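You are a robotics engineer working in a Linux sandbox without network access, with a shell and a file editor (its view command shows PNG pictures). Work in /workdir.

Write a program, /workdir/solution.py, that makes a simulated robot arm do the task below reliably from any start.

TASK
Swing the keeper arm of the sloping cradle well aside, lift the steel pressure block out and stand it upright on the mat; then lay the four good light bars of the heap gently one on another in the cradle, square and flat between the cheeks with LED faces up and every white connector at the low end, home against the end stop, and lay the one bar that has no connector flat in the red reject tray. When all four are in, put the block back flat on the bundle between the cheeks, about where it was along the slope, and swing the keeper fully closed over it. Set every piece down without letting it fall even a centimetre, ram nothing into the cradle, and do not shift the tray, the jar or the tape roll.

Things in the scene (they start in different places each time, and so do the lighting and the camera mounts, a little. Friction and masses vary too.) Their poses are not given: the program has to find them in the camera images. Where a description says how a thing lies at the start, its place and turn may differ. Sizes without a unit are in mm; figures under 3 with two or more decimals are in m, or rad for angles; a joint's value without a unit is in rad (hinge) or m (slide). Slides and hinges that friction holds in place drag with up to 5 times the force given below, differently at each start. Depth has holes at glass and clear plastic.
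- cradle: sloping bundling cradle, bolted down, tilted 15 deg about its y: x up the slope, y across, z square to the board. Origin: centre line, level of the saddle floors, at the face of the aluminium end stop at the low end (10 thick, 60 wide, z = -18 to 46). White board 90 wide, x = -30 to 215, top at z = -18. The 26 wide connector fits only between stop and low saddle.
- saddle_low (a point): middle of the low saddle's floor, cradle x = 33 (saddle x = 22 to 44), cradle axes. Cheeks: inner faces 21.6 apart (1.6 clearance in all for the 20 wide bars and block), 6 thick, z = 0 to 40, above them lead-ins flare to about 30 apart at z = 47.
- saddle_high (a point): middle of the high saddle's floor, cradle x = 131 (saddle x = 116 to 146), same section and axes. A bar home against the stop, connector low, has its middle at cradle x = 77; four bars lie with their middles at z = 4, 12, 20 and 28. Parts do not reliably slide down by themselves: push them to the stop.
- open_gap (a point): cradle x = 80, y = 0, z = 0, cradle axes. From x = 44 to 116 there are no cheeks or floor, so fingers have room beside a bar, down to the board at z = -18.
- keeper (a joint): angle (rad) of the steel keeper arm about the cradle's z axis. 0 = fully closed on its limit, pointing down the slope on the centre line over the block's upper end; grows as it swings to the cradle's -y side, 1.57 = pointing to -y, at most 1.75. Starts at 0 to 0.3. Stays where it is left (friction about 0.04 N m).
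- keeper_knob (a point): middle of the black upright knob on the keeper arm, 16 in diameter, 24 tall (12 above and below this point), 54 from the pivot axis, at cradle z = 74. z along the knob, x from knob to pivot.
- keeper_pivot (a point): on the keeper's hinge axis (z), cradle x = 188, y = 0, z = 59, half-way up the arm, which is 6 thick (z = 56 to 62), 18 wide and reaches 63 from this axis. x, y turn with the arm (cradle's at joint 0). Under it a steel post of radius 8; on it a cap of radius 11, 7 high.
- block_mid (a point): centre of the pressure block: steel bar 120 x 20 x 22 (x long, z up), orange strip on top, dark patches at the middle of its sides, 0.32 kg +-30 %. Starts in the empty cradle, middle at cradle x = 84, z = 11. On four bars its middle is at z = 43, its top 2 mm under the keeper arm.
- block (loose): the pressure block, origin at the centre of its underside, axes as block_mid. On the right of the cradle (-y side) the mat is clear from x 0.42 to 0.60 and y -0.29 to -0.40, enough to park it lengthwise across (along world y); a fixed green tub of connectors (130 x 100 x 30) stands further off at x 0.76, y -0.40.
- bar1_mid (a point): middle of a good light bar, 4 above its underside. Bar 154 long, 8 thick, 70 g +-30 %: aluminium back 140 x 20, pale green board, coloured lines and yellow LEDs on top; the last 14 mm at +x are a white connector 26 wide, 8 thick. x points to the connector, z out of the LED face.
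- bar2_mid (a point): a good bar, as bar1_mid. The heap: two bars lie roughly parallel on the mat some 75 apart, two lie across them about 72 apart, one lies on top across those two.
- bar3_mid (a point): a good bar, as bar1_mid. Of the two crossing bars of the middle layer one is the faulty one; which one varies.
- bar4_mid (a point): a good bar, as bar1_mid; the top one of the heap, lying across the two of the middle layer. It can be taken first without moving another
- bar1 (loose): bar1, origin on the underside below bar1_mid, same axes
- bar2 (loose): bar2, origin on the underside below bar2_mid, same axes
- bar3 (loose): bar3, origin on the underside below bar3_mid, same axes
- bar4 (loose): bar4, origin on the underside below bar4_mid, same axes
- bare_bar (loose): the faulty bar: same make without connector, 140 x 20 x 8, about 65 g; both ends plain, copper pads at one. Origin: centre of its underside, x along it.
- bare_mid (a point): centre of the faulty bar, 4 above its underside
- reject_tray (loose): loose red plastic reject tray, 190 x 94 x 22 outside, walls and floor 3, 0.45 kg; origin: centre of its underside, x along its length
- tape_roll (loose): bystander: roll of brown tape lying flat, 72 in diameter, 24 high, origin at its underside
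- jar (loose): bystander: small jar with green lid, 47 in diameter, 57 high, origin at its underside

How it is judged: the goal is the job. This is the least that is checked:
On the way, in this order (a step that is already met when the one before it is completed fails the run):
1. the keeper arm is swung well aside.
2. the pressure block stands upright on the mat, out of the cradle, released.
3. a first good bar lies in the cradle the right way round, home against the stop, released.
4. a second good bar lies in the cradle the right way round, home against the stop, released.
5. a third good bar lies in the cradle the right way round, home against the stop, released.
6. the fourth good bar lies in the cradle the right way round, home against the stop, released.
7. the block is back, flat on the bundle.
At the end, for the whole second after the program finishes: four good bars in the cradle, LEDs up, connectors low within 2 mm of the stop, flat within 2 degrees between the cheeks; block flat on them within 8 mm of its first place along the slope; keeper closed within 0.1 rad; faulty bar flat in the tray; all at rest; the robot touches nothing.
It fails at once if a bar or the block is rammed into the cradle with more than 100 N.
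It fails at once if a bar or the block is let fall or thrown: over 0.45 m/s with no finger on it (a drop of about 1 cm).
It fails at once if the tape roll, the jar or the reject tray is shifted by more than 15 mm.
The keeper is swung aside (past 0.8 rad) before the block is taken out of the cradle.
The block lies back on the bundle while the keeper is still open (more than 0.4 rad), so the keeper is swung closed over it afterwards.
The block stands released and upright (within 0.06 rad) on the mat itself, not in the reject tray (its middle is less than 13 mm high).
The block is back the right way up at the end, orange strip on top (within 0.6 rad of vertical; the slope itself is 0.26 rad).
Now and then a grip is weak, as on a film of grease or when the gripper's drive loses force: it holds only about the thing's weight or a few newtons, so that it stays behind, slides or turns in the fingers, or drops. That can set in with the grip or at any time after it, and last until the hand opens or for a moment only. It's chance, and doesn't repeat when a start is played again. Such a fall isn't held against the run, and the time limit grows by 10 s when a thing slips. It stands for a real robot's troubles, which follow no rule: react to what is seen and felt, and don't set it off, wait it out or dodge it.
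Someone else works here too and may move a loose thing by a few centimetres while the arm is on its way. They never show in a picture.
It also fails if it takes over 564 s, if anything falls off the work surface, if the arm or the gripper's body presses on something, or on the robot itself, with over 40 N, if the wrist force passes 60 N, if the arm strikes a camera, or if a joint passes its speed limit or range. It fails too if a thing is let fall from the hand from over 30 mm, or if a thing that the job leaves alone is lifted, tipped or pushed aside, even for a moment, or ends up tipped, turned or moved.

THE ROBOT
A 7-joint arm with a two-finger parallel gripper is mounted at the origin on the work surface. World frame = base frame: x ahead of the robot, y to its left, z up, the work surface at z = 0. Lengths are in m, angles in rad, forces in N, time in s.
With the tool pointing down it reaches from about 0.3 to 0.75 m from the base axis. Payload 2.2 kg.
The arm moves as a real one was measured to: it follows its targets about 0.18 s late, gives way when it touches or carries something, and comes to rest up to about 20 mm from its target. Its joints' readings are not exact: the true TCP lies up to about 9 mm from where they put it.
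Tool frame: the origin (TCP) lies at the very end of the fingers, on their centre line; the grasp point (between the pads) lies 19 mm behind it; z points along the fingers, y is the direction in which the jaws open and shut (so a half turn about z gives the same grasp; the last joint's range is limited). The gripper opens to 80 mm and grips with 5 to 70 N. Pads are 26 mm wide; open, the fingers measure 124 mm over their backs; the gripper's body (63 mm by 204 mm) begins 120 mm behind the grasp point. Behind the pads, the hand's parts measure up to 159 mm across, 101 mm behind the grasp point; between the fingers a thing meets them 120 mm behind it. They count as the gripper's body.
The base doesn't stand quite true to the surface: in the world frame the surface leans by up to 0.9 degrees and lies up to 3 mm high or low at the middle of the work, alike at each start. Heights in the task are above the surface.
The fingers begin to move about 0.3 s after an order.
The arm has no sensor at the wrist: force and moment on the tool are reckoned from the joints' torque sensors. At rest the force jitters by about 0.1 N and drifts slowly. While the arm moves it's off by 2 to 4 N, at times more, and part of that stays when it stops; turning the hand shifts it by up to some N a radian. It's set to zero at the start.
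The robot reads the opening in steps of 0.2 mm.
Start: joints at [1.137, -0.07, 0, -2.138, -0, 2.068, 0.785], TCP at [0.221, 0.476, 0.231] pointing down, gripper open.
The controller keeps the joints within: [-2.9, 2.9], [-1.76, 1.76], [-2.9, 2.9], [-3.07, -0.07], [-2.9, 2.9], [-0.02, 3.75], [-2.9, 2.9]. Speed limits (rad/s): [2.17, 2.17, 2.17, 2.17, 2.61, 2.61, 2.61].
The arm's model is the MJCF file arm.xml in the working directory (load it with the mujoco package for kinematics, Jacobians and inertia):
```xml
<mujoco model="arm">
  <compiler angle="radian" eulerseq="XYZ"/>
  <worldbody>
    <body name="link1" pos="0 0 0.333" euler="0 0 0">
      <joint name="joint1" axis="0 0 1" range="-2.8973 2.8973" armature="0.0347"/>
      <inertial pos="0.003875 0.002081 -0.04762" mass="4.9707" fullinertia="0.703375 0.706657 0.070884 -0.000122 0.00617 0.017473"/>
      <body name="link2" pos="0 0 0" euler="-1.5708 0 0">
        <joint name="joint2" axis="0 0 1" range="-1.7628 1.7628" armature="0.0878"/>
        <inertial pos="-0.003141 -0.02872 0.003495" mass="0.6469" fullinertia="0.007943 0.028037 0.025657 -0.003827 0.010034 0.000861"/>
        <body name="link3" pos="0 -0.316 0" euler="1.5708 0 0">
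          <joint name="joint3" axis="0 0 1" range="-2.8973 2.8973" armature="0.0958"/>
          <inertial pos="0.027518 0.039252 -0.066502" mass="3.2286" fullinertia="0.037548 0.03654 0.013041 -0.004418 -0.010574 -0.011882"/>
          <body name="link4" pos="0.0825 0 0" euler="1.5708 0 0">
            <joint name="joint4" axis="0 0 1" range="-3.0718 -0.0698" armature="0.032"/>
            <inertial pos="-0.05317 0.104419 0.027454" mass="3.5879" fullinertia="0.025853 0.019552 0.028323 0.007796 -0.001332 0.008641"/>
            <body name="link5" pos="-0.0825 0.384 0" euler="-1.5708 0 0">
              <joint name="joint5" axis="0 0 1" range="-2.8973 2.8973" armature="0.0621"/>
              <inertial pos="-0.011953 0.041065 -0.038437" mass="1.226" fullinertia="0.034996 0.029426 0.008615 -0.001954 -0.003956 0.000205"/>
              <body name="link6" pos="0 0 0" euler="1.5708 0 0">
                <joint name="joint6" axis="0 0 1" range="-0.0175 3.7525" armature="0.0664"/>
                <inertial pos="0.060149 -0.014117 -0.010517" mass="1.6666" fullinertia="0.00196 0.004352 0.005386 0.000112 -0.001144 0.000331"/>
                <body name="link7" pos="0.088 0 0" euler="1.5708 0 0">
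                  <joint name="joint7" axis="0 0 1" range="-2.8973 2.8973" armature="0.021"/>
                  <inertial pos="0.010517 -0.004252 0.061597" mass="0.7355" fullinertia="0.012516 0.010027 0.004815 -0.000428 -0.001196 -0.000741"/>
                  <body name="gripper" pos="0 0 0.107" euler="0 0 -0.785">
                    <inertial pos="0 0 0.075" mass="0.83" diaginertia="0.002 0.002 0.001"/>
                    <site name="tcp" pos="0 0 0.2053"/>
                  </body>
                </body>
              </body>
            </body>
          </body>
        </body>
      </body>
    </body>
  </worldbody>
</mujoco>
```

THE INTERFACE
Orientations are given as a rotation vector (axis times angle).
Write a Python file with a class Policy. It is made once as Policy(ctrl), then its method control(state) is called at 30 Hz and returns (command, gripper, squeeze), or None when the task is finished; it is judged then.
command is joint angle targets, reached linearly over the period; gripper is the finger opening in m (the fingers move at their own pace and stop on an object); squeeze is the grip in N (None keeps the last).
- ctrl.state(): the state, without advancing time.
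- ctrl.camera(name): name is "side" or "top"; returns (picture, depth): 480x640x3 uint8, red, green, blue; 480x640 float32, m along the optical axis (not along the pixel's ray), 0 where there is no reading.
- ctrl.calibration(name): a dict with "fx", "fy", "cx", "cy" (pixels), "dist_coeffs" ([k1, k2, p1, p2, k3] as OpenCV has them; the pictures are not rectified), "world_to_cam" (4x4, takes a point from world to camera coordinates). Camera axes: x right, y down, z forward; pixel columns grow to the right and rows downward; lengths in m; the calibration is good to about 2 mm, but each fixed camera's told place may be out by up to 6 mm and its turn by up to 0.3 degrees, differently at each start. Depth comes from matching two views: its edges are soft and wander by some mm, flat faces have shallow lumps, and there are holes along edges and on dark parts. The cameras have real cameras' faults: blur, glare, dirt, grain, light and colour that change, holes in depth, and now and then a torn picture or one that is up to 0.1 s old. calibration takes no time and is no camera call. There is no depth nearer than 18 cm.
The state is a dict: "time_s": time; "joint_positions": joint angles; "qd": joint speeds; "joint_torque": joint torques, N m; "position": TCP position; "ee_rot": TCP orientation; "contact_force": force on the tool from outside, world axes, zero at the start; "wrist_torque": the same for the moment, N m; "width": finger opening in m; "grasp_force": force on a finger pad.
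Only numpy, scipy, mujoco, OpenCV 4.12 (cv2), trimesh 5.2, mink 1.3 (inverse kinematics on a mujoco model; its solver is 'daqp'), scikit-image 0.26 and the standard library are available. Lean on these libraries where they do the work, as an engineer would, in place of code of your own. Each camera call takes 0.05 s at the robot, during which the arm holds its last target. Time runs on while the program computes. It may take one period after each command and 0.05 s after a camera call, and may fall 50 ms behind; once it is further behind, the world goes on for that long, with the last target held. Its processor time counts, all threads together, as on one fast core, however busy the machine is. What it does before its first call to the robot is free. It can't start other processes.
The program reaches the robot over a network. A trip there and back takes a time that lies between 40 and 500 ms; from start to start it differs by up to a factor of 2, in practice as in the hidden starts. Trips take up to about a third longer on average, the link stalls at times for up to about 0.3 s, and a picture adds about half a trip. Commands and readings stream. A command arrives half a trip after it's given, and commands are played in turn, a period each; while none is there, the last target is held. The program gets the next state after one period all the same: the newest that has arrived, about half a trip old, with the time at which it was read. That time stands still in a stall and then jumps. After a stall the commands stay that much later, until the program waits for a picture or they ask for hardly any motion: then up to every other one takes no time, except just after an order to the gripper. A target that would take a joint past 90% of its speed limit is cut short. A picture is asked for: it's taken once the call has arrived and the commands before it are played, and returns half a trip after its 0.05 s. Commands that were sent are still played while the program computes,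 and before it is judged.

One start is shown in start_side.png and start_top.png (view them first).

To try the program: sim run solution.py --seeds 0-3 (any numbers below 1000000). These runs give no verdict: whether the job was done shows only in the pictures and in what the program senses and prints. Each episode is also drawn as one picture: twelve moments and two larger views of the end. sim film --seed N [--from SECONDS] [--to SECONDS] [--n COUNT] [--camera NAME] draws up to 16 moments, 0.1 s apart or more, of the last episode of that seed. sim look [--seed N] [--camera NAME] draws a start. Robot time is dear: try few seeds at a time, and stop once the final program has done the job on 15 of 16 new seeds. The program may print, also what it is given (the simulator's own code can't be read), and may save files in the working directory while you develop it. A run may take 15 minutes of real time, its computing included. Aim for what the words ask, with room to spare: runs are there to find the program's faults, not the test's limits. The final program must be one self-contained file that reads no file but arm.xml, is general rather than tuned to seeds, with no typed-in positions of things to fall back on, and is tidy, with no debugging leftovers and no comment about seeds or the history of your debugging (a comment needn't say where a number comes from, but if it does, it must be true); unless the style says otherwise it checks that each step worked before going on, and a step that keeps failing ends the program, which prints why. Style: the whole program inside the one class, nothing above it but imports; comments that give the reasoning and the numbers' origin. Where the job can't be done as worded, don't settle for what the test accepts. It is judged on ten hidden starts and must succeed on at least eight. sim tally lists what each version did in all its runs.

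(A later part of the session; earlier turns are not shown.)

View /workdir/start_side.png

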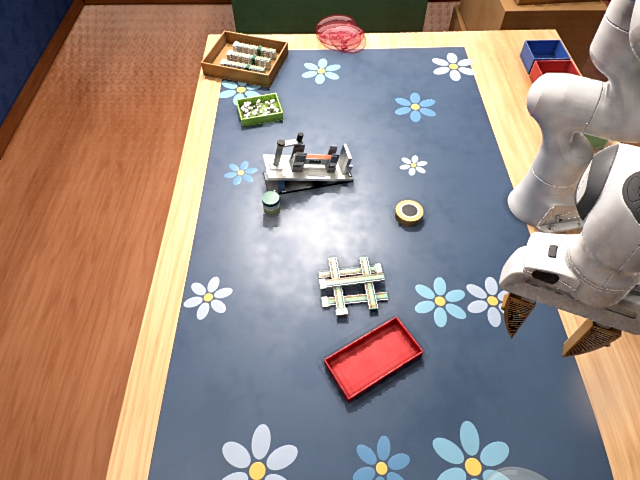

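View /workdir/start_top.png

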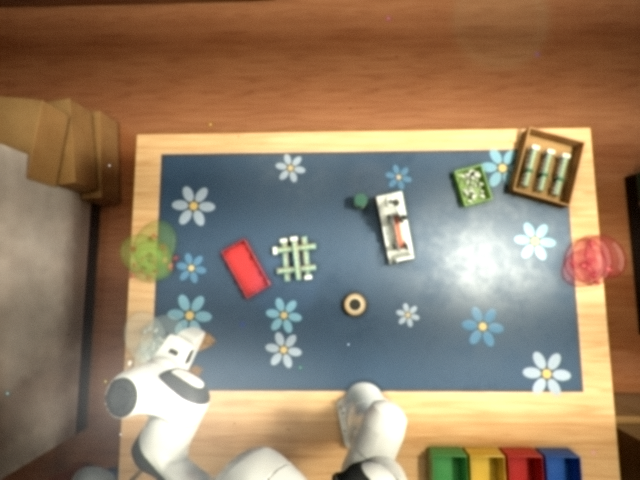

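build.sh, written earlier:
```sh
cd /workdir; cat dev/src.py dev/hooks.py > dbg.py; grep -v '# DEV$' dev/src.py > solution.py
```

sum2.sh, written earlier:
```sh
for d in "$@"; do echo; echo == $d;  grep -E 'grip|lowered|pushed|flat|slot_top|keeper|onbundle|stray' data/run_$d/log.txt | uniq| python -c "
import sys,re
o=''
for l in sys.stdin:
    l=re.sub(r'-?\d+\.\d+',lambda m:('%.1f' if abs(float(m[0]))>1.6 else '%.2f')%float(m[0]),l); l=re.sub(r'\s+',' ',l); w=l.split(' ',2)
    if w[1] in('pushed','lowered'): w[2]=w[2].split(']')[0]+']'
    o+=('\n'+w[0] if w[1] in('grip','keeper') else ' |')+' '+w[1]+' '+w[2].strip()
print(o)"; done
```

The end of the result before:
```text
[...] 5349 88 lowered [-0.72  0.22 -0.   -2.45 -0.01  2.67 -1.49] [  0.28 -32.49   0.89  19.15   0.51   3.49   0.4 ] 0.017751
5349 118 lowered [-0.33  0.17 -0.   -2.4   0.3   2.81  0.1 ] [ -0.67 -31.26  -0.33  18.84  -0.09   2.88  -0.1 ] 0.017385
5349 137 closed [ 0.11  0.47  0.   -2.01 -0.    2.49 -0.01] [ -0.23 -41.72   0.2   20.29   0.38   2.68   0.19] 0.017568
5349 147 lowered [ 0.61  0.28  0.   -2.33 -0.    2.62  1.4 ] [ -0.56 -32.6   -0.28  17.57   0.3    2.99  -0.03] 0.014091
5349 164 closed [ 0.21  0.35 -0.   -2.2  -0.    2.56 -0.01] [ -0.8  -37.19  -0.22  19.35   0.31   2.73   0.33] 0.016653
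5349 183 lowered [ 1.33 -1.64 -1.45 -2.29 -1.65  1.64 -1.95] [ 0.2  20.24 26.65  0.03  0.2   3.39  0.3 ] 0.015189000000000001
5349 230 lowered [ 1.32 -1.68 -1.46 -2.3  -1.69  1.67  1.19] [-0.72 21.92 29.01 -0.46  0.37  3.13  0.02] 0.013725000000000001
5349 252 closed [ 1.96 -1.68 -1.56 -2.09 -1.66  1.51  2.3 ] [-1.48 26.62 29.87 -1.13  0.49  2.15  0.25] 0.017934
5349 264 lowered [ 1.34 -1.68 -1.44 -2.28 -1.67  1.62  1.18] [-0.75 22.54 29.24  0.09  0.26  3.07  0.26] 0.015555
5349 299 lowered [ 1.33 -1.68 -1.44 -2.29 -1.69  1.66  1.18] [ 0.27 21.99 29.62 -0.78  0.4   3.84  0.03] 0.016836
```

```bash
cd /workdir && cat > /tmp/a.py <<'E'
import sys; sys.path.insert(0,'dev')
from view import *
np.set_printoptions(precision=2,suppress=True,linewidth=190)
for i in '3917 7716 4524 4384 5937 7595 7287 4826 7356 5886 5349 6870'.split():
    R=rd(i); L=[r[1] for r in R if r[0]=='st']; Q=np.array([l['joint_positions'] for l in L]); k=abs(Q[:,2]).argmax()
    print(i,'%.0f'%L[k]['time_s'],L[k]['tag'],Q[k],'q7',Q[:,6].min().round(2),Q[:,6].max().round(2))
P=load_policy('7595')
def ik(pose,q0=None):
    P.q=np.array([np.arctan2(pose[1],pose[0]),.3,0,-2.2,0,2.5,0]) if q0 is None else q0
    for _ in range(200): P.q=P.solve(pose).copy()
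    return P.q
for x in .5,.56,.62:
  for y in -.3,-.2,-.05:
    for h in -.25,0,.2:
      o=[]
      for z in .06,.16:
        T=P.frame((x,y,z),h,P.SLOPE); p=P.pose_at(T); q=ik(p); az=np.arctan2(y,x)
        lat=p[3]*np.cos(az)+p[4]*np.sin(az); d=q[6]+p[5]-az-.785; o+=[lat,d,d/lat if abs(lat)>.02 else 0,d+2.2*lat]
      print(x,y,h,np.array(o))
for xy in (.46,.25),(.6,.08),(.65,.2),(.45,.05):
    p=np.r_[xy,.01,0,0,P.easy_yaw(xy)]; q=ik(p); 
    for s in np.arange(0,3.2,.02):
        pp=p+(0,0,0,0,0,s); P.q=P.solve(pp).copy()
        if round(s,2) in(2.8,2.9,3.0,3.14): print(xy,round(s,2),P.q)
E
python /tmp/a.py
```

```text
3917 197 room [ 0.52 -0.55 -0.01 -2.66 -0.01  2.13  0.89] q7 -2.68 1.26
7716 18 kin [-0.27 -0.45 -0.02 -2.62 -0.    2.18 -0.87] q7 -2.24 1.28
4524 90 room [-0.3  -0.69  0.02 -2.76  0.    2.08 -1.08] q7 -2.52 1.42
4384 9 bar [ 0.62  0.02 -0.01 -2.1  -0.    2.12 -0.03] q7 -2.37 1.52
5937 18 kin [-0.2  -0.52 -0.02 -2.67 -0.    2.15 -0.73] q7 -2.17 2.61
7595 152 room [ 1.14  0.35 -0.98 -1.9   0.33  2.08  2.82] q7 -1.75 2.82
7287 243 show [-0.28 -0.31 -0.01 -2.74  0.03  2.69 -2.46] q7 -2.6 2.07
4826 89 room [-0.34 -0.7   0.02 -2.76  0.    2.08  1.46] q7 -2.19 2.68
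7356 20 kin [-0.11 -0.42 -0.02 -2.6  -0.    2.18 -0.7 ] q7 -2.47 1.98
5886 10 bar [ 0.55  0.03 -0.01 -2.09 -0.    2.13 -0.14] q7 -2.53 1.56
5349 176 grip [ 1.27 -0.39 -1.66 -2.4  -0.58  2.6  -2.4 ] q7 -2.83 2.32
6870 163 show [ 1.07 -0.52 -1.62 -2.3  -0.57  2.46 -2.72] q7 -2.83 2.51
0.5 -0.3 -0.25 [ 0.075 -0.229 -3.057 -0.064  0.075 -0.142 -1.89   0.023]
0.5 -0.3 0 [ 0.135 -0.357 -2.649 -0.06   0.135 -0.236 -1.749  0.061]
0.5 -0.3 0.2 [ 0.177 -0.41  -2.322 -0.022  0.177 -0.285 -1.612  0.104]
0.5 -0.2 -0.25 [ 0.034 -0.128 -3.745 -0.053  0.034 -0.07  -2.06   0.005]
0.5 -0.2 0 [ 0.097 -0.322 -3.31  -0.108  0.097 -0.19  -1.956  0.024]
0.5 -0.2 0.2 [ 0.144 -0.414 -2.885 -0.098  0.144 -0.262 -1.827  0.054]
0.5 -0.05 -0.25 [-0.039  0.162 -4.14   0.076 -0.039  0.083 -2.12  -0.003]
0.5 -0.05 0 [ 0.026 -0.11  -4.208 -0.052  0.026 -0.056 -2.131  0.002]
0.5 -0.05 0.2 [ 0.077 -0.296 -3.83  -0.126  0.077 -0.159 -2.064  0.011]
0.56 -0.3 -0.25 [ 0.063 -0.165 -2.635 -0.027  0.063 -0.109 -1.744  0.029]
0.56 -0.3 0 [ 0.124 -0.291 -2.352 -0.019  0.124 -0.201 -1.627  0.071]
0.56 -0.3 0.2 [ 0.167 -0.35  -2.094  0.018  0.167 -0.251 -1.504  0.116]
0.56 -0.2 -0.25 [ 0.024 -0.076 -3.142 -0.023  0.024 -0.047 -1.916  0.007]
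0.56 -0.2 0 [ 0.088 -0.253 -2.875 -0.059  0.088 -0.161 -1.832  0.032]
0.56 -0.2 0.2 [ 0.135 -0.347 -2.563 -0.049  0.135 -0.232 -1.716  0.065]
0.56 -0.05 -0.25 [-0.042  0.144 -3.442  0.052 -0.042  0.084 -1.995 -0.009]
0.56 -0.05 0 [ 0.023 -0.082 -3.505 -0.03   0.023 -0.047 -2.01   0.004]
0.56 -0.05 0.2 [ 0.075 -0.243 -3.261 -0.079  0.075 -0.145 -1.947  0.019]
0.62 -0.3 -0.25 [ 0.052 -0.116 -2.223 -0.001  0.052 -0.082 -1.562  0.033]
0.62 -0.3 0 [ 0.114 -0.232 -2.033  0.019  0.114 -0.168 -1.469  0.083]
0.62 -0.3 0.2 [ 0.159 -0.291 -1.838  0.057  0.159 -0.216 -1.364  0.132]
0.62 -0.2 -0.25 [ 0.016 -0.042  0.    -0.006  0.016 -0.028  0.     0.008]
0.62 -0.2 0 [ 0.08  -0.196 -2.435 -0.019  0.08  -0.134 -1.662  0.043]
0.62 -0.2 0.2 [ 0.128 -0.284 -2.216 -0.002  0.128 -0.201 -1.564  0.082]
0.62 -0.05 -0.25 [-0.044  0.124 -2.817  0.027 -0.044  0.08  -1.811 -0.017]
0.62 -0.05 0 [ 0.021 -0.06  -2.866 -0.014  0.021 -0.038 -1.828  0.008]
0.62 -0.05 0.2 [ 0.072 -0.197 -2.714 -0.037  0.072 -0.129 -1.774  0.031]
(0.46, 0.25) 2.8 [ 0.494  0.292  0.003 -2.319 -0.002  2.611 -2.799]
(0.46, 0.25) 2.9 [ 0.286  0.299  0.203 -2.317 -0.117  2.608 -2.817]
(0.46, 0.25) 3.0 [ 0.047  0.325  0.431 -2.312 -0.259  2.594 -2.817]
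(0.46, 0.25) 3.14 [-0.235  0.391  0.702 -2.299 -0.461  2.555 -2.817]
(0.6, 0.08) 2.8 [ 0.129  0.475  0.004 -2.011 -0.003  2.486 -2.798]
(0.6, 0.08) 2.9 [-0.029  0.481  0.165 -2.01  -0.124  2.482 -2.817]
(0.6, 0.08) 3.0 [-0.219  0.506  0.359 -2.004 -0.276  2.465 -2.817]
(0.6, 0.08) 3.14 [-0.463  0.577  0.616 -1.99  -0.494  2.415 -2.817]
(0.65, 0.2) 2.8 [ 0.295  0.663  0.004 -1.68  -0.004  2.343 -2.798]
(0.65, 0.2) 2.9 [ 0.158  0.67   0.161 -1.679 -0.139  2.338 -2.817]
(0.65, 0.2) 3.0 [-0.009  0.7    0.355 -1.672 -0.31   2.316 -2.817]
(0.65, 0.2) 3.14 [-0.231  0.784  0.627 -1.655 -0.563  2.251 -2.817]
(0.45, 0.05) 2.8 [ 0.109  0.141  0.002 -2.559 -0.001  2.7   -2.8  ]
(0.45, 0.05) 2.9 [-0.242  0.15   0.335 -2.558 -0.115  2.697 -2.817]
(0.45, 0.05) 3.0 [-0.583  0.183  0.655 -2.553 -0.254  2.686 -2.817]
(0.45, 0.05) 3.14 [-0.892  0.257  0.938 -2.54  -0.451  2.652 -2.817]
```

```bash
cd /workdir && cat > /tmp/e.py <<'E'
from dev.ed import *
F='dev/src.py'
between(F,"        elbow_up = mink","        self.ik_limits",'''        # The elbow stays up: if the last joint meets its limit on the way, it is the hand's turn that gives.
        elbow_up = mink.PostureTask(self.model, cost=[0, 0, 1, 0, 0, 0, 0])
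        elbow_up.set_target(np.zeros(7))
        self.ik_tasks = [mink.FrameTask("tcp", "site", 1.0, [1, 1, 0.02]), elbow_up]
''')
between(F,"    def grasp_yaw(","    def room_for_hand",'''    def grasp_yaw(self, start, *targets):
        """The yaw for a grasp that keeps the last joint within its 2.9 rad all the way to the targets, or None."""
        places = (start, *targets)
        easy = np.array([self.easy_yaw(self.pose_at(T, yaw=0)) for T in places])
        headings = np.array([self.heading(T) for T in places])
        strain = min((np.angle(np.exp(1j * (headings + turn - easy))) for turn in (0, np.pi)), key=lambda s: max(abs(s)))
        return easy[0] + strain[0] if max(abs(strain)) < 2.78 else None

''')
between(F,"    @staticmethod\n    def easy_yaw","    def tcp(self",'''    def easy_yaw(self, pose):
        """The yaw that puts the last joint in the middle of its range, at the place and tilt of a pose."""
        bearing = np.arctan2(pose[1], pose[0])
        q, guess = np.array([bearing, 0.3, 0, -2.2, 0, 2.5, 0]), bearing + 0.785  # the gripper's mounting angle
        for _ in range(3):
            q = self.solve(np.r_[pose[:5], guess], q)
        return guess + q[6]

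''')
between(F,"    def take_block_out(self):","    def sort_bars",'''    def take_block_out(self):
        self.tidy = self.scene.from_above
        block = self.block(self.cradle @ self.frame((self.block_x, 0, 0)), in_cradle=True)
        for earlier_tries in range(5):
            yield from self.attempt(self.block_to_mat(block, untouched=not earlier_tries) if block else ())
            if self.find_block():
                self.tidy = self.scene.from_above
                return
            block = self.stray(self.block(None), 0.0)
        raise self.Setback("the block will not come out onto the mat" if block else "the block is lost or on its side")

''')
between(F,"    def put_block_back(self):","    # ------------------------------------------------------------------ the steps",'''    def put_block_back(self):
        for _ in range(5):
            block = self.find_block() or self.block_on_bundle() or self.stray(self.block(None), 4 * self.LAYER)
            yield from self.attempt(self.block_to_cradle(block) if block else ())
            back = self.block_on_bundle()
            if back and abs(self.apply(np.linalg.inv(self.slot), back.pose[:3, 3])[0] - self.block_x) < 0.004:
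                return
        raise self.Setback("the block will not go back on the bundle" if block else "the block is lost or on its side")

''')
sub(F,
("""        yield from self.grasp(bar, self.grasp_yaw(bar.pose, home))
""","""        yaw = self.grasp_yaw(bar.pose, home, home @ self.frame((0, 0, 0.09)))
        yield from self.grasp(bar, yaw)
        if yaw is None:
            print(f"At {self.state['time_s']:.0f} s: the wrist cannot turn this bar round in one go.")
            yield from self.put_aside()
            return
"""),
("""        self.load = self.held.weight
        spot = self.free_spot(self.pose, 0.1, [self.backdrop()])
        yield from self.lay_down(self.frame(spot, self.heading(self.cradle)), 0.05)
""",'''        """Lays the held piece on the mat, turned so that the wrist can take it either way round."""
        self.load = self.held.weight
        spot = self.free_spot(self.pose, 0.1, [self.backdrop()])
        yield from self.lay_down(self.frame(spot, self.easy_yaw(np.r_[spot, 0, 0]) + np.pi / 2), 0.05)
'''),
("pose = self.pose_at(hand)\n","pose = self.pose_at(hand, yaw=0)\n"),
("round((self.easy_yaw(T[:3, 3]) - pose[5])","round((self.easy_yaw(pose) - pose[5])"),
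("""        return min((T, T @ self.frame((0, 0, 0), np.pi)),
                   key=lambda T: abs(self.carrying(T)[5] - self.easy_yaw(T[:3, 3])))
""","""        pose = self.carrying(T)
        return T if abs(pose[5] - self.easy_yaw(pose)) < np.pi / 2 else T @ self.frame((0, 0, 0), np.pi)
"""),
("""        near = self.easy_yaw(T[:3, 3]) if yaw is None else yaw
        return np.r_[self.apply(T, offset), tilt[:2], own + np.pi * round((near - own) / np.pi)]
""","""        place = np.r_[self.apply(T, offset), tilt[:2]]
        near = self.easy_yaw(place) if yaw is None else yaw
        return np.r_[place, own + np.pi * round((near - own) / np.pi)]
"""),
("""    def solve(self, pose):
        self.ik.update(self.q)""","""    def solve(self, pose, q):
        self.ik.update(q)"""),
("q = self.solve(pose)\n","q = self.solve(pose, self.q)\n"),
("""            # At the end of the last joint's range the elbow swings to make up the turn, twice as fast as the hand.
            strained = max(abs(p[5] - self.easy_yaw(p)) for p in (pose, path[-1])) > 2.75
""",""),("(0.6 if strained else 1.3)","1.3"),
("""        y = np.clip(self.pose[1], -0.05, 0.08)
        easy = self.easy_yaw((0.3, y))
        yield from self.travel(np.array([0.3, y, 0.2, 0, 0, np.clip(self.pose[5], easy - 1.5, easy + 1.5)]), 0.19)
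""","""        place = np.array([0.3, np.clip(self.pose[1], -0.05, 0.08), 0.2, 0, 0])
        easy = self.easy_yaw(place)
        yield from self.travel(np.r_[place, np.clip(self.pose[5], easy - 1.5, easy + 1.5)], 0.19)
"""),
("""        def above(height):
            return self.pose_at(T, (along, 0, height), yaw)
""","""        yaw = self.pose_at(T, (along, 0, 0), yaw)[5]

        def above(height):
            return self.pose_at(T, (along, 0, height), yaw)
"""),
("""        self.note("room", along, self.opening)  # DEV

""","""        self.note("room", along, self.opening)  # DEV
"""),
("""        self.hand_error = np.zeros(3)  # where the side camera sees the hand over the cradle, less where it is read
""",""),
("""        hand = self.frame(self.hand_error) @ self.hand()
""","""        hand = self.hand()
"""),
("""            self.hand_error += 0.6 * fit.x[1] * hand[:3, 1]
""",""),
("abs(fit.x[1]) < 0.0035 and not piece.unsure","abs(fit.x[1]) < 0.0045 and not piece.unsure"),
("""        if not (self.check_grip() or self.check_grip()):  # a picture may be torn
            # Then it is taken to sit as it was gripped, unless the opening has changed, as it does after a slip.
            if self.held.unsure or abs(self.state["width"] - self.held.width) > 0.001:
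                raise self.Setback("the piece cannot be made out in the fingers")
""","""        self.held.unsure |= abs(self.state["width"] - self.held.width) > 0.001  # a slip changes the opening
        # A picture may be torn. If two show nothing, the piece is taken to sit as gripped, unless that is in doubt.
        if not (self.check_grip() or self.check_grip()) and self.held.unsure:
            raise self.Setback("the piece cannot be made out in the fingers")
"""),
("0.005 if self.held.unsure else 0.003","0.005 if self.held.unsure else 0.004"),
("np.linalg.inv(self.cradle), self.hand()[:3, 3])[1] < -0.001","np.linalg.inv(self.slot), self.hand()[:3, 3])[1] < -0.002"),
("0.016 < face[2, 3] < 0.027 and abs(face[2, 0]) < 0.06","0.014 < face[2, 3] < 0.028 and abs(face[2, 0]) < 0.15"),
)
E
python - < /tmp/e.py; sh dev/build.sh; python dev/dry.py 1 2>&1 | tail -8; grep -n easy_yaw dev/src.py; cat > /tmp/a.py <<'E'
import sys,time; sys.path.insert(0,'dev')
from st import *
P=start('7595')
for x in .47,.5,.62:
  for y in -.3,-.05,.03:
    for h in -.3,.25:
      for z in .06,.16:
        T=P.frame((x,y,z),h,P.SLOPE); t=time.time(); p=P.pose_at(T); t=time.time()-t; e=P.easy_yaw(p); q=np.array([np.arctan2(y,x),.3,0,-2.2,0,2.5,0])
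        for _ in range(30): q=P.solve(np.r_[p[:5],e],q)
        print(x,y,h,z,q,'%.1f ms'%(t*1e3))
for i in IDS:
    P=start(i); P.first_look(); F0=[x for x in P.faces() if 0.018<x[0][2,3]<0.029][0][0]
    o=[]
    for d in np.arange(0,6.28,.1):
        h=P.home(1); o.append(P.grasp_yaw(P.frame(F0[:3,3],d),h,h@P.frame((0,0,.09))) is None)
    print(i,np.arange(0,6.28,.1)[o], round(P.heading(F0),2))
E
OMP_NUM_THREADS=1 python /tmp/a.py
```

```text
At 292 s: the bar was not felt to meet the stop.
SB the bars keep going wrong
SB the bar was not felt to meet the stop
SB the block is lost or on its side
False None
Done.
fr [0.519 0.747 0.731 0.926 0.813 0.626 0.405] bias [ 0.23  -0.125  0.081  0.515 -0.067  0.074 -0.131]
631.9333333334134 1.5816019480402976
341:        easy = np.array([self.easy_yaw(self.pose_at(T, yaw=0)) for T in places])
427:        pose[5] += 2 * np.pi * round((self.easy_yaw(pose) - pose[5]) / (2 * np.pi))
433:        return T if abs(pose[5] - self.easy_yaw(pose)) < np.pi / 2 else T @ self.frame((0, 0, 0), np.pi)
541:        yield from self.lay_down(self.frame(spot, self.easy_yaw(np.r_[spot, 0, 0]) + np.pi / 2), 0.05)
740:        near = self.easy_yaw(place) if yaw is None else yaw
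743:    def easy_yaw(self, pose):
886:        easy = self.easy_yaw(place)
0.47 -0.3 -0.3 0.06 [-0.569  0.16  -0.    -2.454  0.249  2.858 -0.   ] 3.7 ms
0.47 -0.3 -0.3 0.16 [-0.59  -0.056 -0.    -2.409  0.144  2.6    0.   ] 2.4 ms
0.47 -0.3 0.25 0.06 [-0.616  0.192  0.    -2.357  0.458  2.68   0.   ] 2.6 ms
0.47 -0.3 0.25 0.16 [-0.643 -0.005 -0.    -2.314  0.322  2.45   0.   ] 2.4 ms
0.47 -0.05 -0.3 0.06 [-0.12  -0.038 -0.    -2.735 -0.245  2.949  0.   ] 2.3 ms
0.47 -0.05 -0.3 0.16 [-0.088 -0.308  0.    -2.683 -0.111  2.628 -0.   ] 2.3 ms
0.47 -0.05 0.25 0.06 [-0.095 -0.034  0.    -2.714  0.391  2.91  -0.   ] 2.5 ms
0.47 -0.05 0.25 0.16 [-0.14  -0.299 -0.    -2.667  0.193  2.603  0.   ] 2.4 ms
0.47 0.03 -0.3 0.06 [ 0.052 -0.037 -0.    -2.718 -0.398  2.909  0.   ] 2.2 ms
0.47 0.03 -0.3 0.16 [ 0.099 -0.304  0.    -2.671 -0.197  2.601 -0.   ] 2.2 ms
0.47 0.03 0.25 0.06 [ 0.077 -0.042  0.    -2.741  0.237  2.951 -0.   ] 2.5 ms
0.47 0.03 0.25 0.16 [ 0.046 -0.314 -0.    -2.688  0.107  2.629  0.   ] 2.7 ms
0.5 -0.3 -0.3 0.06 [-0.544  0.216 -0.    -2.37   0.209  2.835 -0.   ] 2.4 ms
0.5 -0.3 -0.3 0.16 [-0.56   0.013 -0.    -2.326  0.127  2.589 -0.   ] 3.6 ms
0.5 -0.3 0.25 0.06 [-0.587  0.248  0.    -2.276  0.432  2.664  0.   ] 1.9 ms
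0.5 -0.3 0.25 0.16 [-0.61   0.061  0.    -2.233  0.31   2.443  0.   ] 2.6 ms
0.5 -0.05 -0.3 0.06 [-0.108  0.033  0.    -2.64  -0.231  2.925  0.   ] 2.8 ms
0.5 -0.05 -0.3 0.16 [-0.082 -0.216 -0.    -2.591 -0.114  2.628 -0.   ] 2.6 ms
0.5 -0.05 0.25 0.06 [-0.094  0.037  0.    -2.622  0.359  2.89  -0.   ] 2.5 ms
0.5 -0.05 0.25 0.16 [-0.131 -0.208 -0.    -2.577  0.189  2.604  0.   ] 3.3 ms
0.5 0.03 -0.3 0.06 [ 0.055  0.034 -0.    -2.625 -0.368  2.889  0.   ] 3.1 ms
0.5 0.03 -0.3 0.16 [ 0.093 -0.212 -0.    -2.58  -0.194  2.602 -0.   ] 3.7 ms
0.5 0.03 0.25 0.06 [ 0.069  0.029  0.    -2.646  0.222  2.928 -0.   ] 2.9 ms
0.5 0.03 0.25 0.16 [ 0.043 -0.221  0.    -2.597  0.109  2.63   0.   ] 3.1 ms
0.62 -0.3 -0.3 0.06 [-0.458  0.458  0.    -1.984  0.095  2.698  0.   ] 3.2 ms
0.62 -0.3 -0.3 0.16 [-0.463  0.295  0.    -1.94   0.069  2.493 -0.   ] 4.0 ms
0.62 -0.3 0.25 0.06 [-0.496  0.491 -0.    -1.897  0.324  2.557  0.   ] 3.0 ms
0.62 -0.3 0.25 0.16 [-0.508  0.339 -0.    -1.851  0.257  2.365  0.   ] 3.3 ms
0.62 -0.05 -0.3 0.06 [-0.074  0.303  0.    -2.235 -0.169  2.789  0.   ] 2.6 ms
0.62 -0.05 -0.3 0.16 [-0.063  0.117 -0.    -2.192 -0.111  2.56   0.   ] 3.2 ms
0.62 -0.05 0.25 0.06 [-0.093  0.307  0.    -2.223  0.24   2.767  0.   ] 3.4 ms
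0.62 -0.05 0.25 0.16 [-0.107  0.122  0.    -2.18   0.161  2.542 -0.   ] 3.2 ms
0.62 0.03 -0.3 0.06 [ 0.062  0.305  0.    -2.225 -0.251  2.765 -0.   ] 3.4 ms
0.62 0.03 -0.3 0.16 [ 0.077  0.12  -0.    -2.183 -0.169  2.54   0.   ] 3.4 ms
0.62 0.03 0.25 0.06 [ 0.042  0.3    0.    -2.241  0.157  2.794 -0.   ] 3.1 ms
0.62 0.03 0.25 0.16 [ 0.032  0.113  0.    -2.198  0.102  2.564 -0.   ] 3.3 ms
3532 [] -0.49
3665 [] -3.0
3917 [] -0.21
4384 [] -0.35
4524 [] -0.14
4700 [] -2.72
4826 [0.9 1.  1.1 1.2 1.3 1.4 1.5] -3.0
4852 [0.6 0.7 0.8 0.9 1.  1.1 1.2] -0.0
5168 [0.8 0.9 1.  1.1 1.2 1.3 1.4] -0.0
5349 [0.6 0.7 0.8 0.9 1.  1.1 1.2 1.3] -0.63
5864 [] -0.35
5886 [] -0.21
5937 [0.6 0.7 0.8 0.9 1.  1.1 1.2 1.3] -0.14
6069 [0.6 0.7 0.8 0.9 1.  1.1 1.2] -0.28
6095 [0.6 0.7 0.8 0.9 1.  1.1 1.2] -2.93
6649 [] -0.35
6698 [] -3.07
6870 [0.9 1.  1.1 1.2 1.3 1.4 1.5] -0.21
7287 [] -2.51
7356 [] -2.44
7595 [0.8 0.9 1.  1.1 1.2 1.3 1.4] -0.49
7716 [] -0.28
8401 [] -0.42
```

```bash
cd /workdir && cat > dev/inject.py <<'E'

Logged = Policy
class Policy(Logged):
    PLAN = {'6870': ('above', 4, 0.0), '5349': ('grip', 4, 0.0), '6095': ('show', 4, 2.2), '4384': ('above', 5, 0.0)}
    def note(s, name, *a, fit=None):
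        super().note(name, *a, fit=fit)
        tag, n, delay = s.PLAN[s.id]
        if name == tag:
            s.count = getattr(s, 'count', 0) + 1
            if s.count == n: s.t_drop = s.state['time_s'] + delay; print('DROP at', s.t_drop)
    def control(s, st):
        r = super().control(st)
        if r is not None and 0 <= st['time_s'] - getattr(s, 't_drop', 1e9) < 0.5: r = (r[0], 0.026, r[2])
        return r
E
cat dbg.py dev/inject.py > drop.py; sim run drop.py --seeds 13,14,19,22 2>&1 | grep -v -e '    fr '; sh dev/sum2.sh 6095 6870 4384 5349
```

```text
seed 13: ran (342.03 s, 8.47 s of it while the program computed)
  peaks (forces smoothed over 0.04 s; joint_speed as a share of its limit): {'wrist_N': 10.96, 'joint_speed': 0.69}
  printed:
    ID 6095
    At 140 s: the piece is not where it was seen.
    DROP at 219.24169999999998
    At 221 s: the piece slipped out of the fingers.
    Done.
seed 14: ran (321.44 s, 7.49 s of it while the program computed)
  peaks (forces smoothed over 0.04 s; joint_speed as a share of its limit): {'wrist_N': 8.69, 'joint_speed': 0.69}
  printed:
    ID 6870
    At 127 s: the wrist cannot turn this bar round in one go.
    DROP at 248.4917
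    At 250 s: the piece slipped out of the fingers.
    Done.
seed 19: ran (343.27 s, 7.88 s of it while the program computed)
  peaks (forces smoothed over 0.04 s; joint_speed as a share of its limit): {'wrist_N': 9.32, 'joint_speed': 0.69}
  printed:
    ID 4384
    At 267 s: the grip feels weak; gripping again.
    DROP at 282.4833
    At 284 s: the piece slipped out of the fingers.
    At 301 s: the grip feels weak; gripping again.
    Done.
seed 22: ran (384.09 s, 9.63 s of it while the program computed)
  peaks (forces smoothed over 0.04 s; joint_speed as a share of its limit): {'wrist_N': 8.98, 'joint_speed': 0.65}
  printed:
    ID 5349
    At 166 s: the wrist cannot turn this bar round in one go.
    DROP at 231.6333
    At 233 s: the piece slipped out of the fingers.
    At 249 s: the grip feels weak; gripping again.
    Done.
seed 13 drawn, picture: /workdir/pics/film_52_13.png
seed 14 drawn, picture: /workdir/pics/film_52_14.png
seed 19 drawn, picture: /workdir/pics/film_52_19.png
seed 22 drawn, picture: /workdir/pics/film_52_22.png
4 run

== 6095
 | slot_top 0.08 23.2
41.2 keeper 0.01 -0.00 1
52.5 keeper hand [186.9 -52.3 66.7] [0.43 1.01 0.21]
59.8 keeper 1.51 1.49 1
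80.5 grip [-1.02 1.24 1.7] 1 1 | lowered [ 1.16 0.20 -0.48]
115.6 grip [-1.18 0.02 2.5] 0.92 1 | lowered [-1.8 -0.15 -0.45] | pushed 5 [ 1.51 -0.11 -0.47] | pushed 9 [ 1.9 -0.19 -0.63] | slot_top 0.08 7.7 | slot_top 0.08 8.7 | slot_top 0.06 9.0 | slot_top 0.08 8.7 | slot_top 0.10 7.9 | lowered [0.02 0.04 0.27]
189.3 grip [-2.2 0.40 13.4 ] 0.91 1 | lowered [-1.8 -0.17 -0.49 ] | pushed 5 [ 1.38 0.07 -0.58] | pushed 9 [ 1.7 0.01 -0.70] | slot_top 0.08 16.8 | slot_top 0.08 15.8 | slot_top 0.06 15.1 | slot_top 0.08 15.8 | slot_top 0.10 18.0
248.2 grip [-1.34 0.53 11.3] 0.88 1 | lowered [-1.30 -0.20 -0.41] | pushed 5 [ 1.50 -0.05 -0.46] | pushed 9 [ 1.9 -0.12 -0.61] | slot_top 0.08 23.6
279.7 grip [-0.36 0.55 7.7] 0.94 1 | lowered [-1.8 -0.20 -0.50 ] | pushed 5 [ 1.34 -0.30 -0.57] | pushed 9 [ 1.7 -0.38 -0.72] | slot_top 0.08 30.5
310.7 grip [-2.1 2.0 0.45 ] 1 1 | lowered [-0.13 0.07 -0.26] | slot_top 0.08 52.4 | onbundle 0.08 0.08 1
322.6 keeper 1.53 1.49 1
332.9 keeper hand [135.7 3.8 66.6] [-2.4 -2.8 0.10]
340.3 keeper -0.05 -0.04 1 | slot_top 0.08 53.4

== 6870
 | slot_top 0.08 21.1
35.5 keeper -0.04 -0.02 0.95
44.9 keeper hand [186.9 -54.8 66.9] [-0.71 -1.18 -0.54]
51.4 keeper 1.51 1.52 1
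70.5 grip [-0.56 3.3 -9.7] 0.95 1 | lowered [-0.50 0.04 -0.72]
102.0 grip [-0.95 -1.23 8.9] 0.74 0.80 | lowered [-2.0 -0.56 -0.56] | pushed 5 [ 1.7 -0.48 -0.64] | pushed 9 [ 2.0 -0.52 -0.72] | slot_top 0.08 7.7 | lowered [0.84 0.13 0.17] | slot_top 0.08 8.7 | slot_top 0.06 11.1 | slot_top 0.08 8.7 | slot_top 0.10 8.9 | lowered [0.28 0.19 0.20]
182.4 grip [ 0.40 -0.91 23.1] 0.81 0.80 | lowered [-2.1 0.09 -0.60] | pushed 5 [ 1.51 -0.16 -0.66] | pushed 9 [ 1.8 -0.20 -0.76] | slot_top 0.08 15.7
214.2 grip [ 2.1 -1.51 21.3] 0.74 1 | lowered [-2.1 0.13 -0.66] | pushed 5 [ 0.58 -0.44 -0.70] | pushed 9 [ 0.83 -0.47 -0.79] | slot_top 0.08 24.7
247.0 grip [-0.60 -1.17 6.2] 0.77 1 | slot_top 0.08 31.4 | pushed 5 [ 2.8 -0.93 -0.09] | pushed 9 [ 3.1 -0.95 -0.17] | slot_top 0.08 31.8
287.6 grip [ 1.51 4.8 10.8] 0.97 1 | grip2 [-0.81 -3.5 11.2] 0.97 1 | lowered [-0.58 0.17 -2.7] | flattened [-0.29 -0.09 -3.8] | slot_top 0.08 54.1 | onbundle 0.09 0.08 1
303.3 keeper 1.52 1.52 1
313.4 keeper hand [135.9 0.43 67.2] [ 0.32 -2.5 1.16]
319.7 keeper -0.07 -0.03 1 | slot_top 0.08 53.8

== 4384
 | slot_top 0.08 20.4
40.3 keeper 0.17 0.20 0.67
49.8 keeper hand [186.6 -53.5 67.1] [-1.47 0.62 -1.50]
57.5 keeper 1.50 1.49 0.67
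79.3 grip [-2.4 0.23 -3.0] 1 1 | lowered [ 1.06 -0.11 -0.22]
111.4 grip [ 0.23 -2.7 -12.9] 0.76 0.80 | lowered [-2.3 -0.07 0.09] | pushed 5 [ 1.08 -0.09 0.22] | pushed 9 [ 1.41 -0.09 0.08] | slot_top 0.08 9.0
145.9 grip [-0.37 2.4 2.3] 0.75 1 | lowered [-1.9 -0.09 0.08] | pushed 5 [ 1.04 -0.11 0.18 ] | pushed 9 [ 1.40 -0.11 0.03] | slot_top 0.08 16.1 | lowered [-0.21 0.40 -0.24]
204.7 grip [ 1.28 -2.7 -5.9] 0.80 1 | lowered [-2.3 0.02 -0.07 ] | pushed 5 [ 0.60 -0.00 -0.16] | pushed 9 [ 1.01 -0.01 -0.34] | slot_top 0.08 23.7
239.2 grip [ 0.24 -2.5 -15.3] 0.75 0.80 | lowered [-2.2 0.05 -0.08] | pushed 5 [ 0.44 0.03 -0.16 ] | pushed 9 [ 0.87 0.03 -0.35] | slot_top 0.08 32.9
276.1 grip [-2.1 1.15 -0.84] 1 1 | slot_top 0.08 54.8 | onbundle 0.08 0.08 0.99 | slot_top 0.08 54.8 | onbundle 0.08 0.08 0.99
307.8 grip [-0.46 1.21 0.64] 1 1 | lowered [-0.47 -0.17 0.04] | slot_top 0.08 54.5 | onbundle 0.08 0.08 0.99
323.6 keeper 1.51 1.49 0.67
333.9 keeper hand [135.0 2.7 66.8] [-1.53 -4.4 -2.0]
341.5 keeper -0.02 0.02 0.67 | slot_top 0.08 54.9

== 5349
 | slot_top 0.08 20.6
40.8 keeper 0.15 0.14 0.95
51.6 keeper hand [186.3 -53.7 66.8] [-2.8 -0.79 -0.05]
59.0 keeper 1.54 1.51 1
79.4 grip [-0.26 1.59 3.8] 1 1 | lowered [ 0.74 0.26 -0.26]
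111.4 grip [ 0.54 1.17 -3.6 ] 0.75 1 | lowered [-2.1 -0.03 0.09 ] | pushed 5 [ 1.19 -0.01 0.00] | pushed 9 [ 1.46 -0.11 -0.12] | slot_top 0.08 8.0 | lowered [ 0.06 -0.17 0.43] | lowered [0.06 0.41 0.10] | slot_top 0.08 7.3 | slot_top 0.06 8.2 | slot_top 0.08 7.3 | slot_top 0.10 7.3
200.1 grip [0.26 0.71 5.1] 0.69 1 | lowered [-2.2 -0.02 0.11] | pushed 5 [1.37 0.25 0.06] | pushed 9 [ 1.7 0.11 -0.12] | slot_top 0.08 17.1
231.6 grip [-0.98 0.84 28.6] 0.75 1 | slot_top 0.08 38.4 | slot_top 0.06 41.5 | slot_top 0.08 38.4 | slot_top 0.10 34.8
254.8 grip [-7.7 3.0 23.1] 0.73 0 | grip2 [-13.6 -2.8 24.9] 0.76 0.71 | lowered [ 0.71 -0.97 -1.04] | flattened [ 0.51 -1.33 -4.2 ] | slot_top 0.08 17.5 | slot_top 0.06 16.8 | slot_top 0.08 17.5 | slot_top 0.10 19.0
289.9 grip [0.97 0.57 1.09] 0.71 1 | lowered [-2.0 -0.13 -0.04] | pushed 5 [ 1.46 0.03 -0.05] | pushed 9 [ 1.9 -0.08 -0.23 ] | slot_top 0.08 25.4
321.7 grip [-0.56 0.81 33.7] 0.72 1 | lowered [-1.57 -0.31 -0.11] | pushed 5 [ 2.1 -0.60 -0.26] | pushed 9 [ 2.5 -0.64 -0.41] | slot_top 0.08 31.6
352.6 grip [-0.75 2.2 -0.16] 0.97 1 | lowered [ 0.24 0.04 -0.03] | slot_top 0.08 54.8 | onbundle 0.08 0.08 1
364.7 keeper 1.55 1.51 1
374.9 keeper hand [135.9 2.0 65.9] [-0.70 -6.3 1.13]
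382.1 keeper -0.03 -0.02 0.95 | slot_top 0.08 55.0
```

```bash
cd /workdir && python dev/ends.py 6095 6870 4384 5349; sim tally | tail -8; grep -v -e face -e slot_top -e findtray data/run_6095/log.txt | awk '$1>125 && $1<250' | cut -c1-130
```

View /workdir/o.png

```text
version 6, dbg.py: 3 runs, on seeds 2-4; peak wrist force 50 N, highest fall 0 mm, largest shift of a thing to be left alone 0 mm
version 7, dbg.py: 4 runs, on seeds 1,5-7; peak wrist force 15 N, highest fall 1 mm, largest shift of a thing to be left alone 0 mm
version 8, cap.py: 16 runs, on seeds 8-23; peak wrist force 0 N, highest fall 0 mm, largest shift of a thing to be left alone 0 mm
version 9, dbg.py: 4 runs, on seeds 8,11-12,16; peak wrist force 11 N, highest fall 0 mm, largest shift of a thing to be left alone 0 mm
version 10, dbg.py: 4 runs, on seeds 11-12,16,19; peak wrist force 12 N, highest fall 0 mm, largest shift of a thing to be left alone 0 mm
version 11, dbg.py: 8 runs, on seeds 9,13-15,18,20-22; peak wrist force 14 N, highest fall 0 mm, largest shift of a thing to be left alone 0 mm
version 12, drop.py: 4 runs, on seeds 13-14,19,22; peak wrist force 11 N, highest fall 83 mm, largest shift of a thing to be left alone 0 mm
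The program as it stands hasn't run.
125.8 pushed 5 [ 1.512 -0.108 -0.468] [-4.738 -2.355  2.013] 29.99
126.9 pushed 9 [ 1.92  -0.188 -0.632] [-10.127  -2.2     3.047] 29.99
134.7 bar True [0.56  0.065 0.008] 1.772 0.01584 [2.328 4.96  1.093] [0.798 1.    0.775 1.   ]
134.7 room 0 0.04
139.6 hover [-0.613 -2.004 10.476] 0.5256 0.7778
147.7 bar False [0.63  0.084 0.008] -1.359 0.01492 [0.751 0.848 4.427] [0.814 1.    0.859 1.   ]
147.7 room 0 0.04
153.6 hover [-0.003  0.046  1.458] 0.8219 1
156.4 down [-0.748 -0.041  0.879] 0
157.7 closed [-0.75  -0.041  0.878] 0.01739 30
163.5 tray [-0.059 -0.024  0.16 ] 1 1
167.7 lowered [0.017 0.035 0.272] [ 0.245 -1.867  2.88 ]
175.7 bar True [0.56  0.064 0.008] 1.772 0.01581 [2.503 4.828] [0.798 1.    0.738 1.   ]
175.7 room 0 0.04
182.4 down [0.469 0.206 0.924] 0
183.7 closed [0.471 0.207 0.924] 0.01739 30
183.7 show [0.    0.    0.088] 3.179
189.3 grip [-2.238  0.401 13.36 ] 0.9103 1
192.1 above [-1.954 -0.307 47.377] [-2.16  -2.372 -2.025]
196.3 lowered [-1.828 -0.17  -0.49 ] [-1.059 -1.83   3.984]
198.3 pushed 5 [ 1.378  0.072 -0.576] [-5.082 -3.691  1.475] 30
199.4 pushed 9 [ 1.674  0.011 -0.698] [-9.826 -3.634  2.286] 30
207.1 bar True [0.583 0.112 0.   ] -2.955 0.00744 [5.416 2.659] [0.903 0.833 0.962 1.   ]
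207.1 room 0 0.04
213.1 hover [-0.152  0.077  2.927] 0.8938 0.8333
215.8 down [-0.262 -0.157  0.161] 0.1452
217.0 closed [-0.261 -0.158  0.16 ] 0.01757 30.02
217.0 show [0.    0.    0.088] 3.365
228.8 bar True [0.603 0.038 0.   ] 0.2067 0.00715 [2.917 5.809] [0.972 1.    0.974 1.   ]
228.8 room 0 0.04
236.6 hover [-0.085  0.008 -0.574] 0.9815 1
239.5 down [-0.334  0.116  0.734] 0
240.7 closed [-0.334  0.12   0.734] 0.01739 29.99
240.7 show [0.    0.    0.088] 3.511
248.2 grip [-1.341  0.532 11.339] 0.8816 1
```

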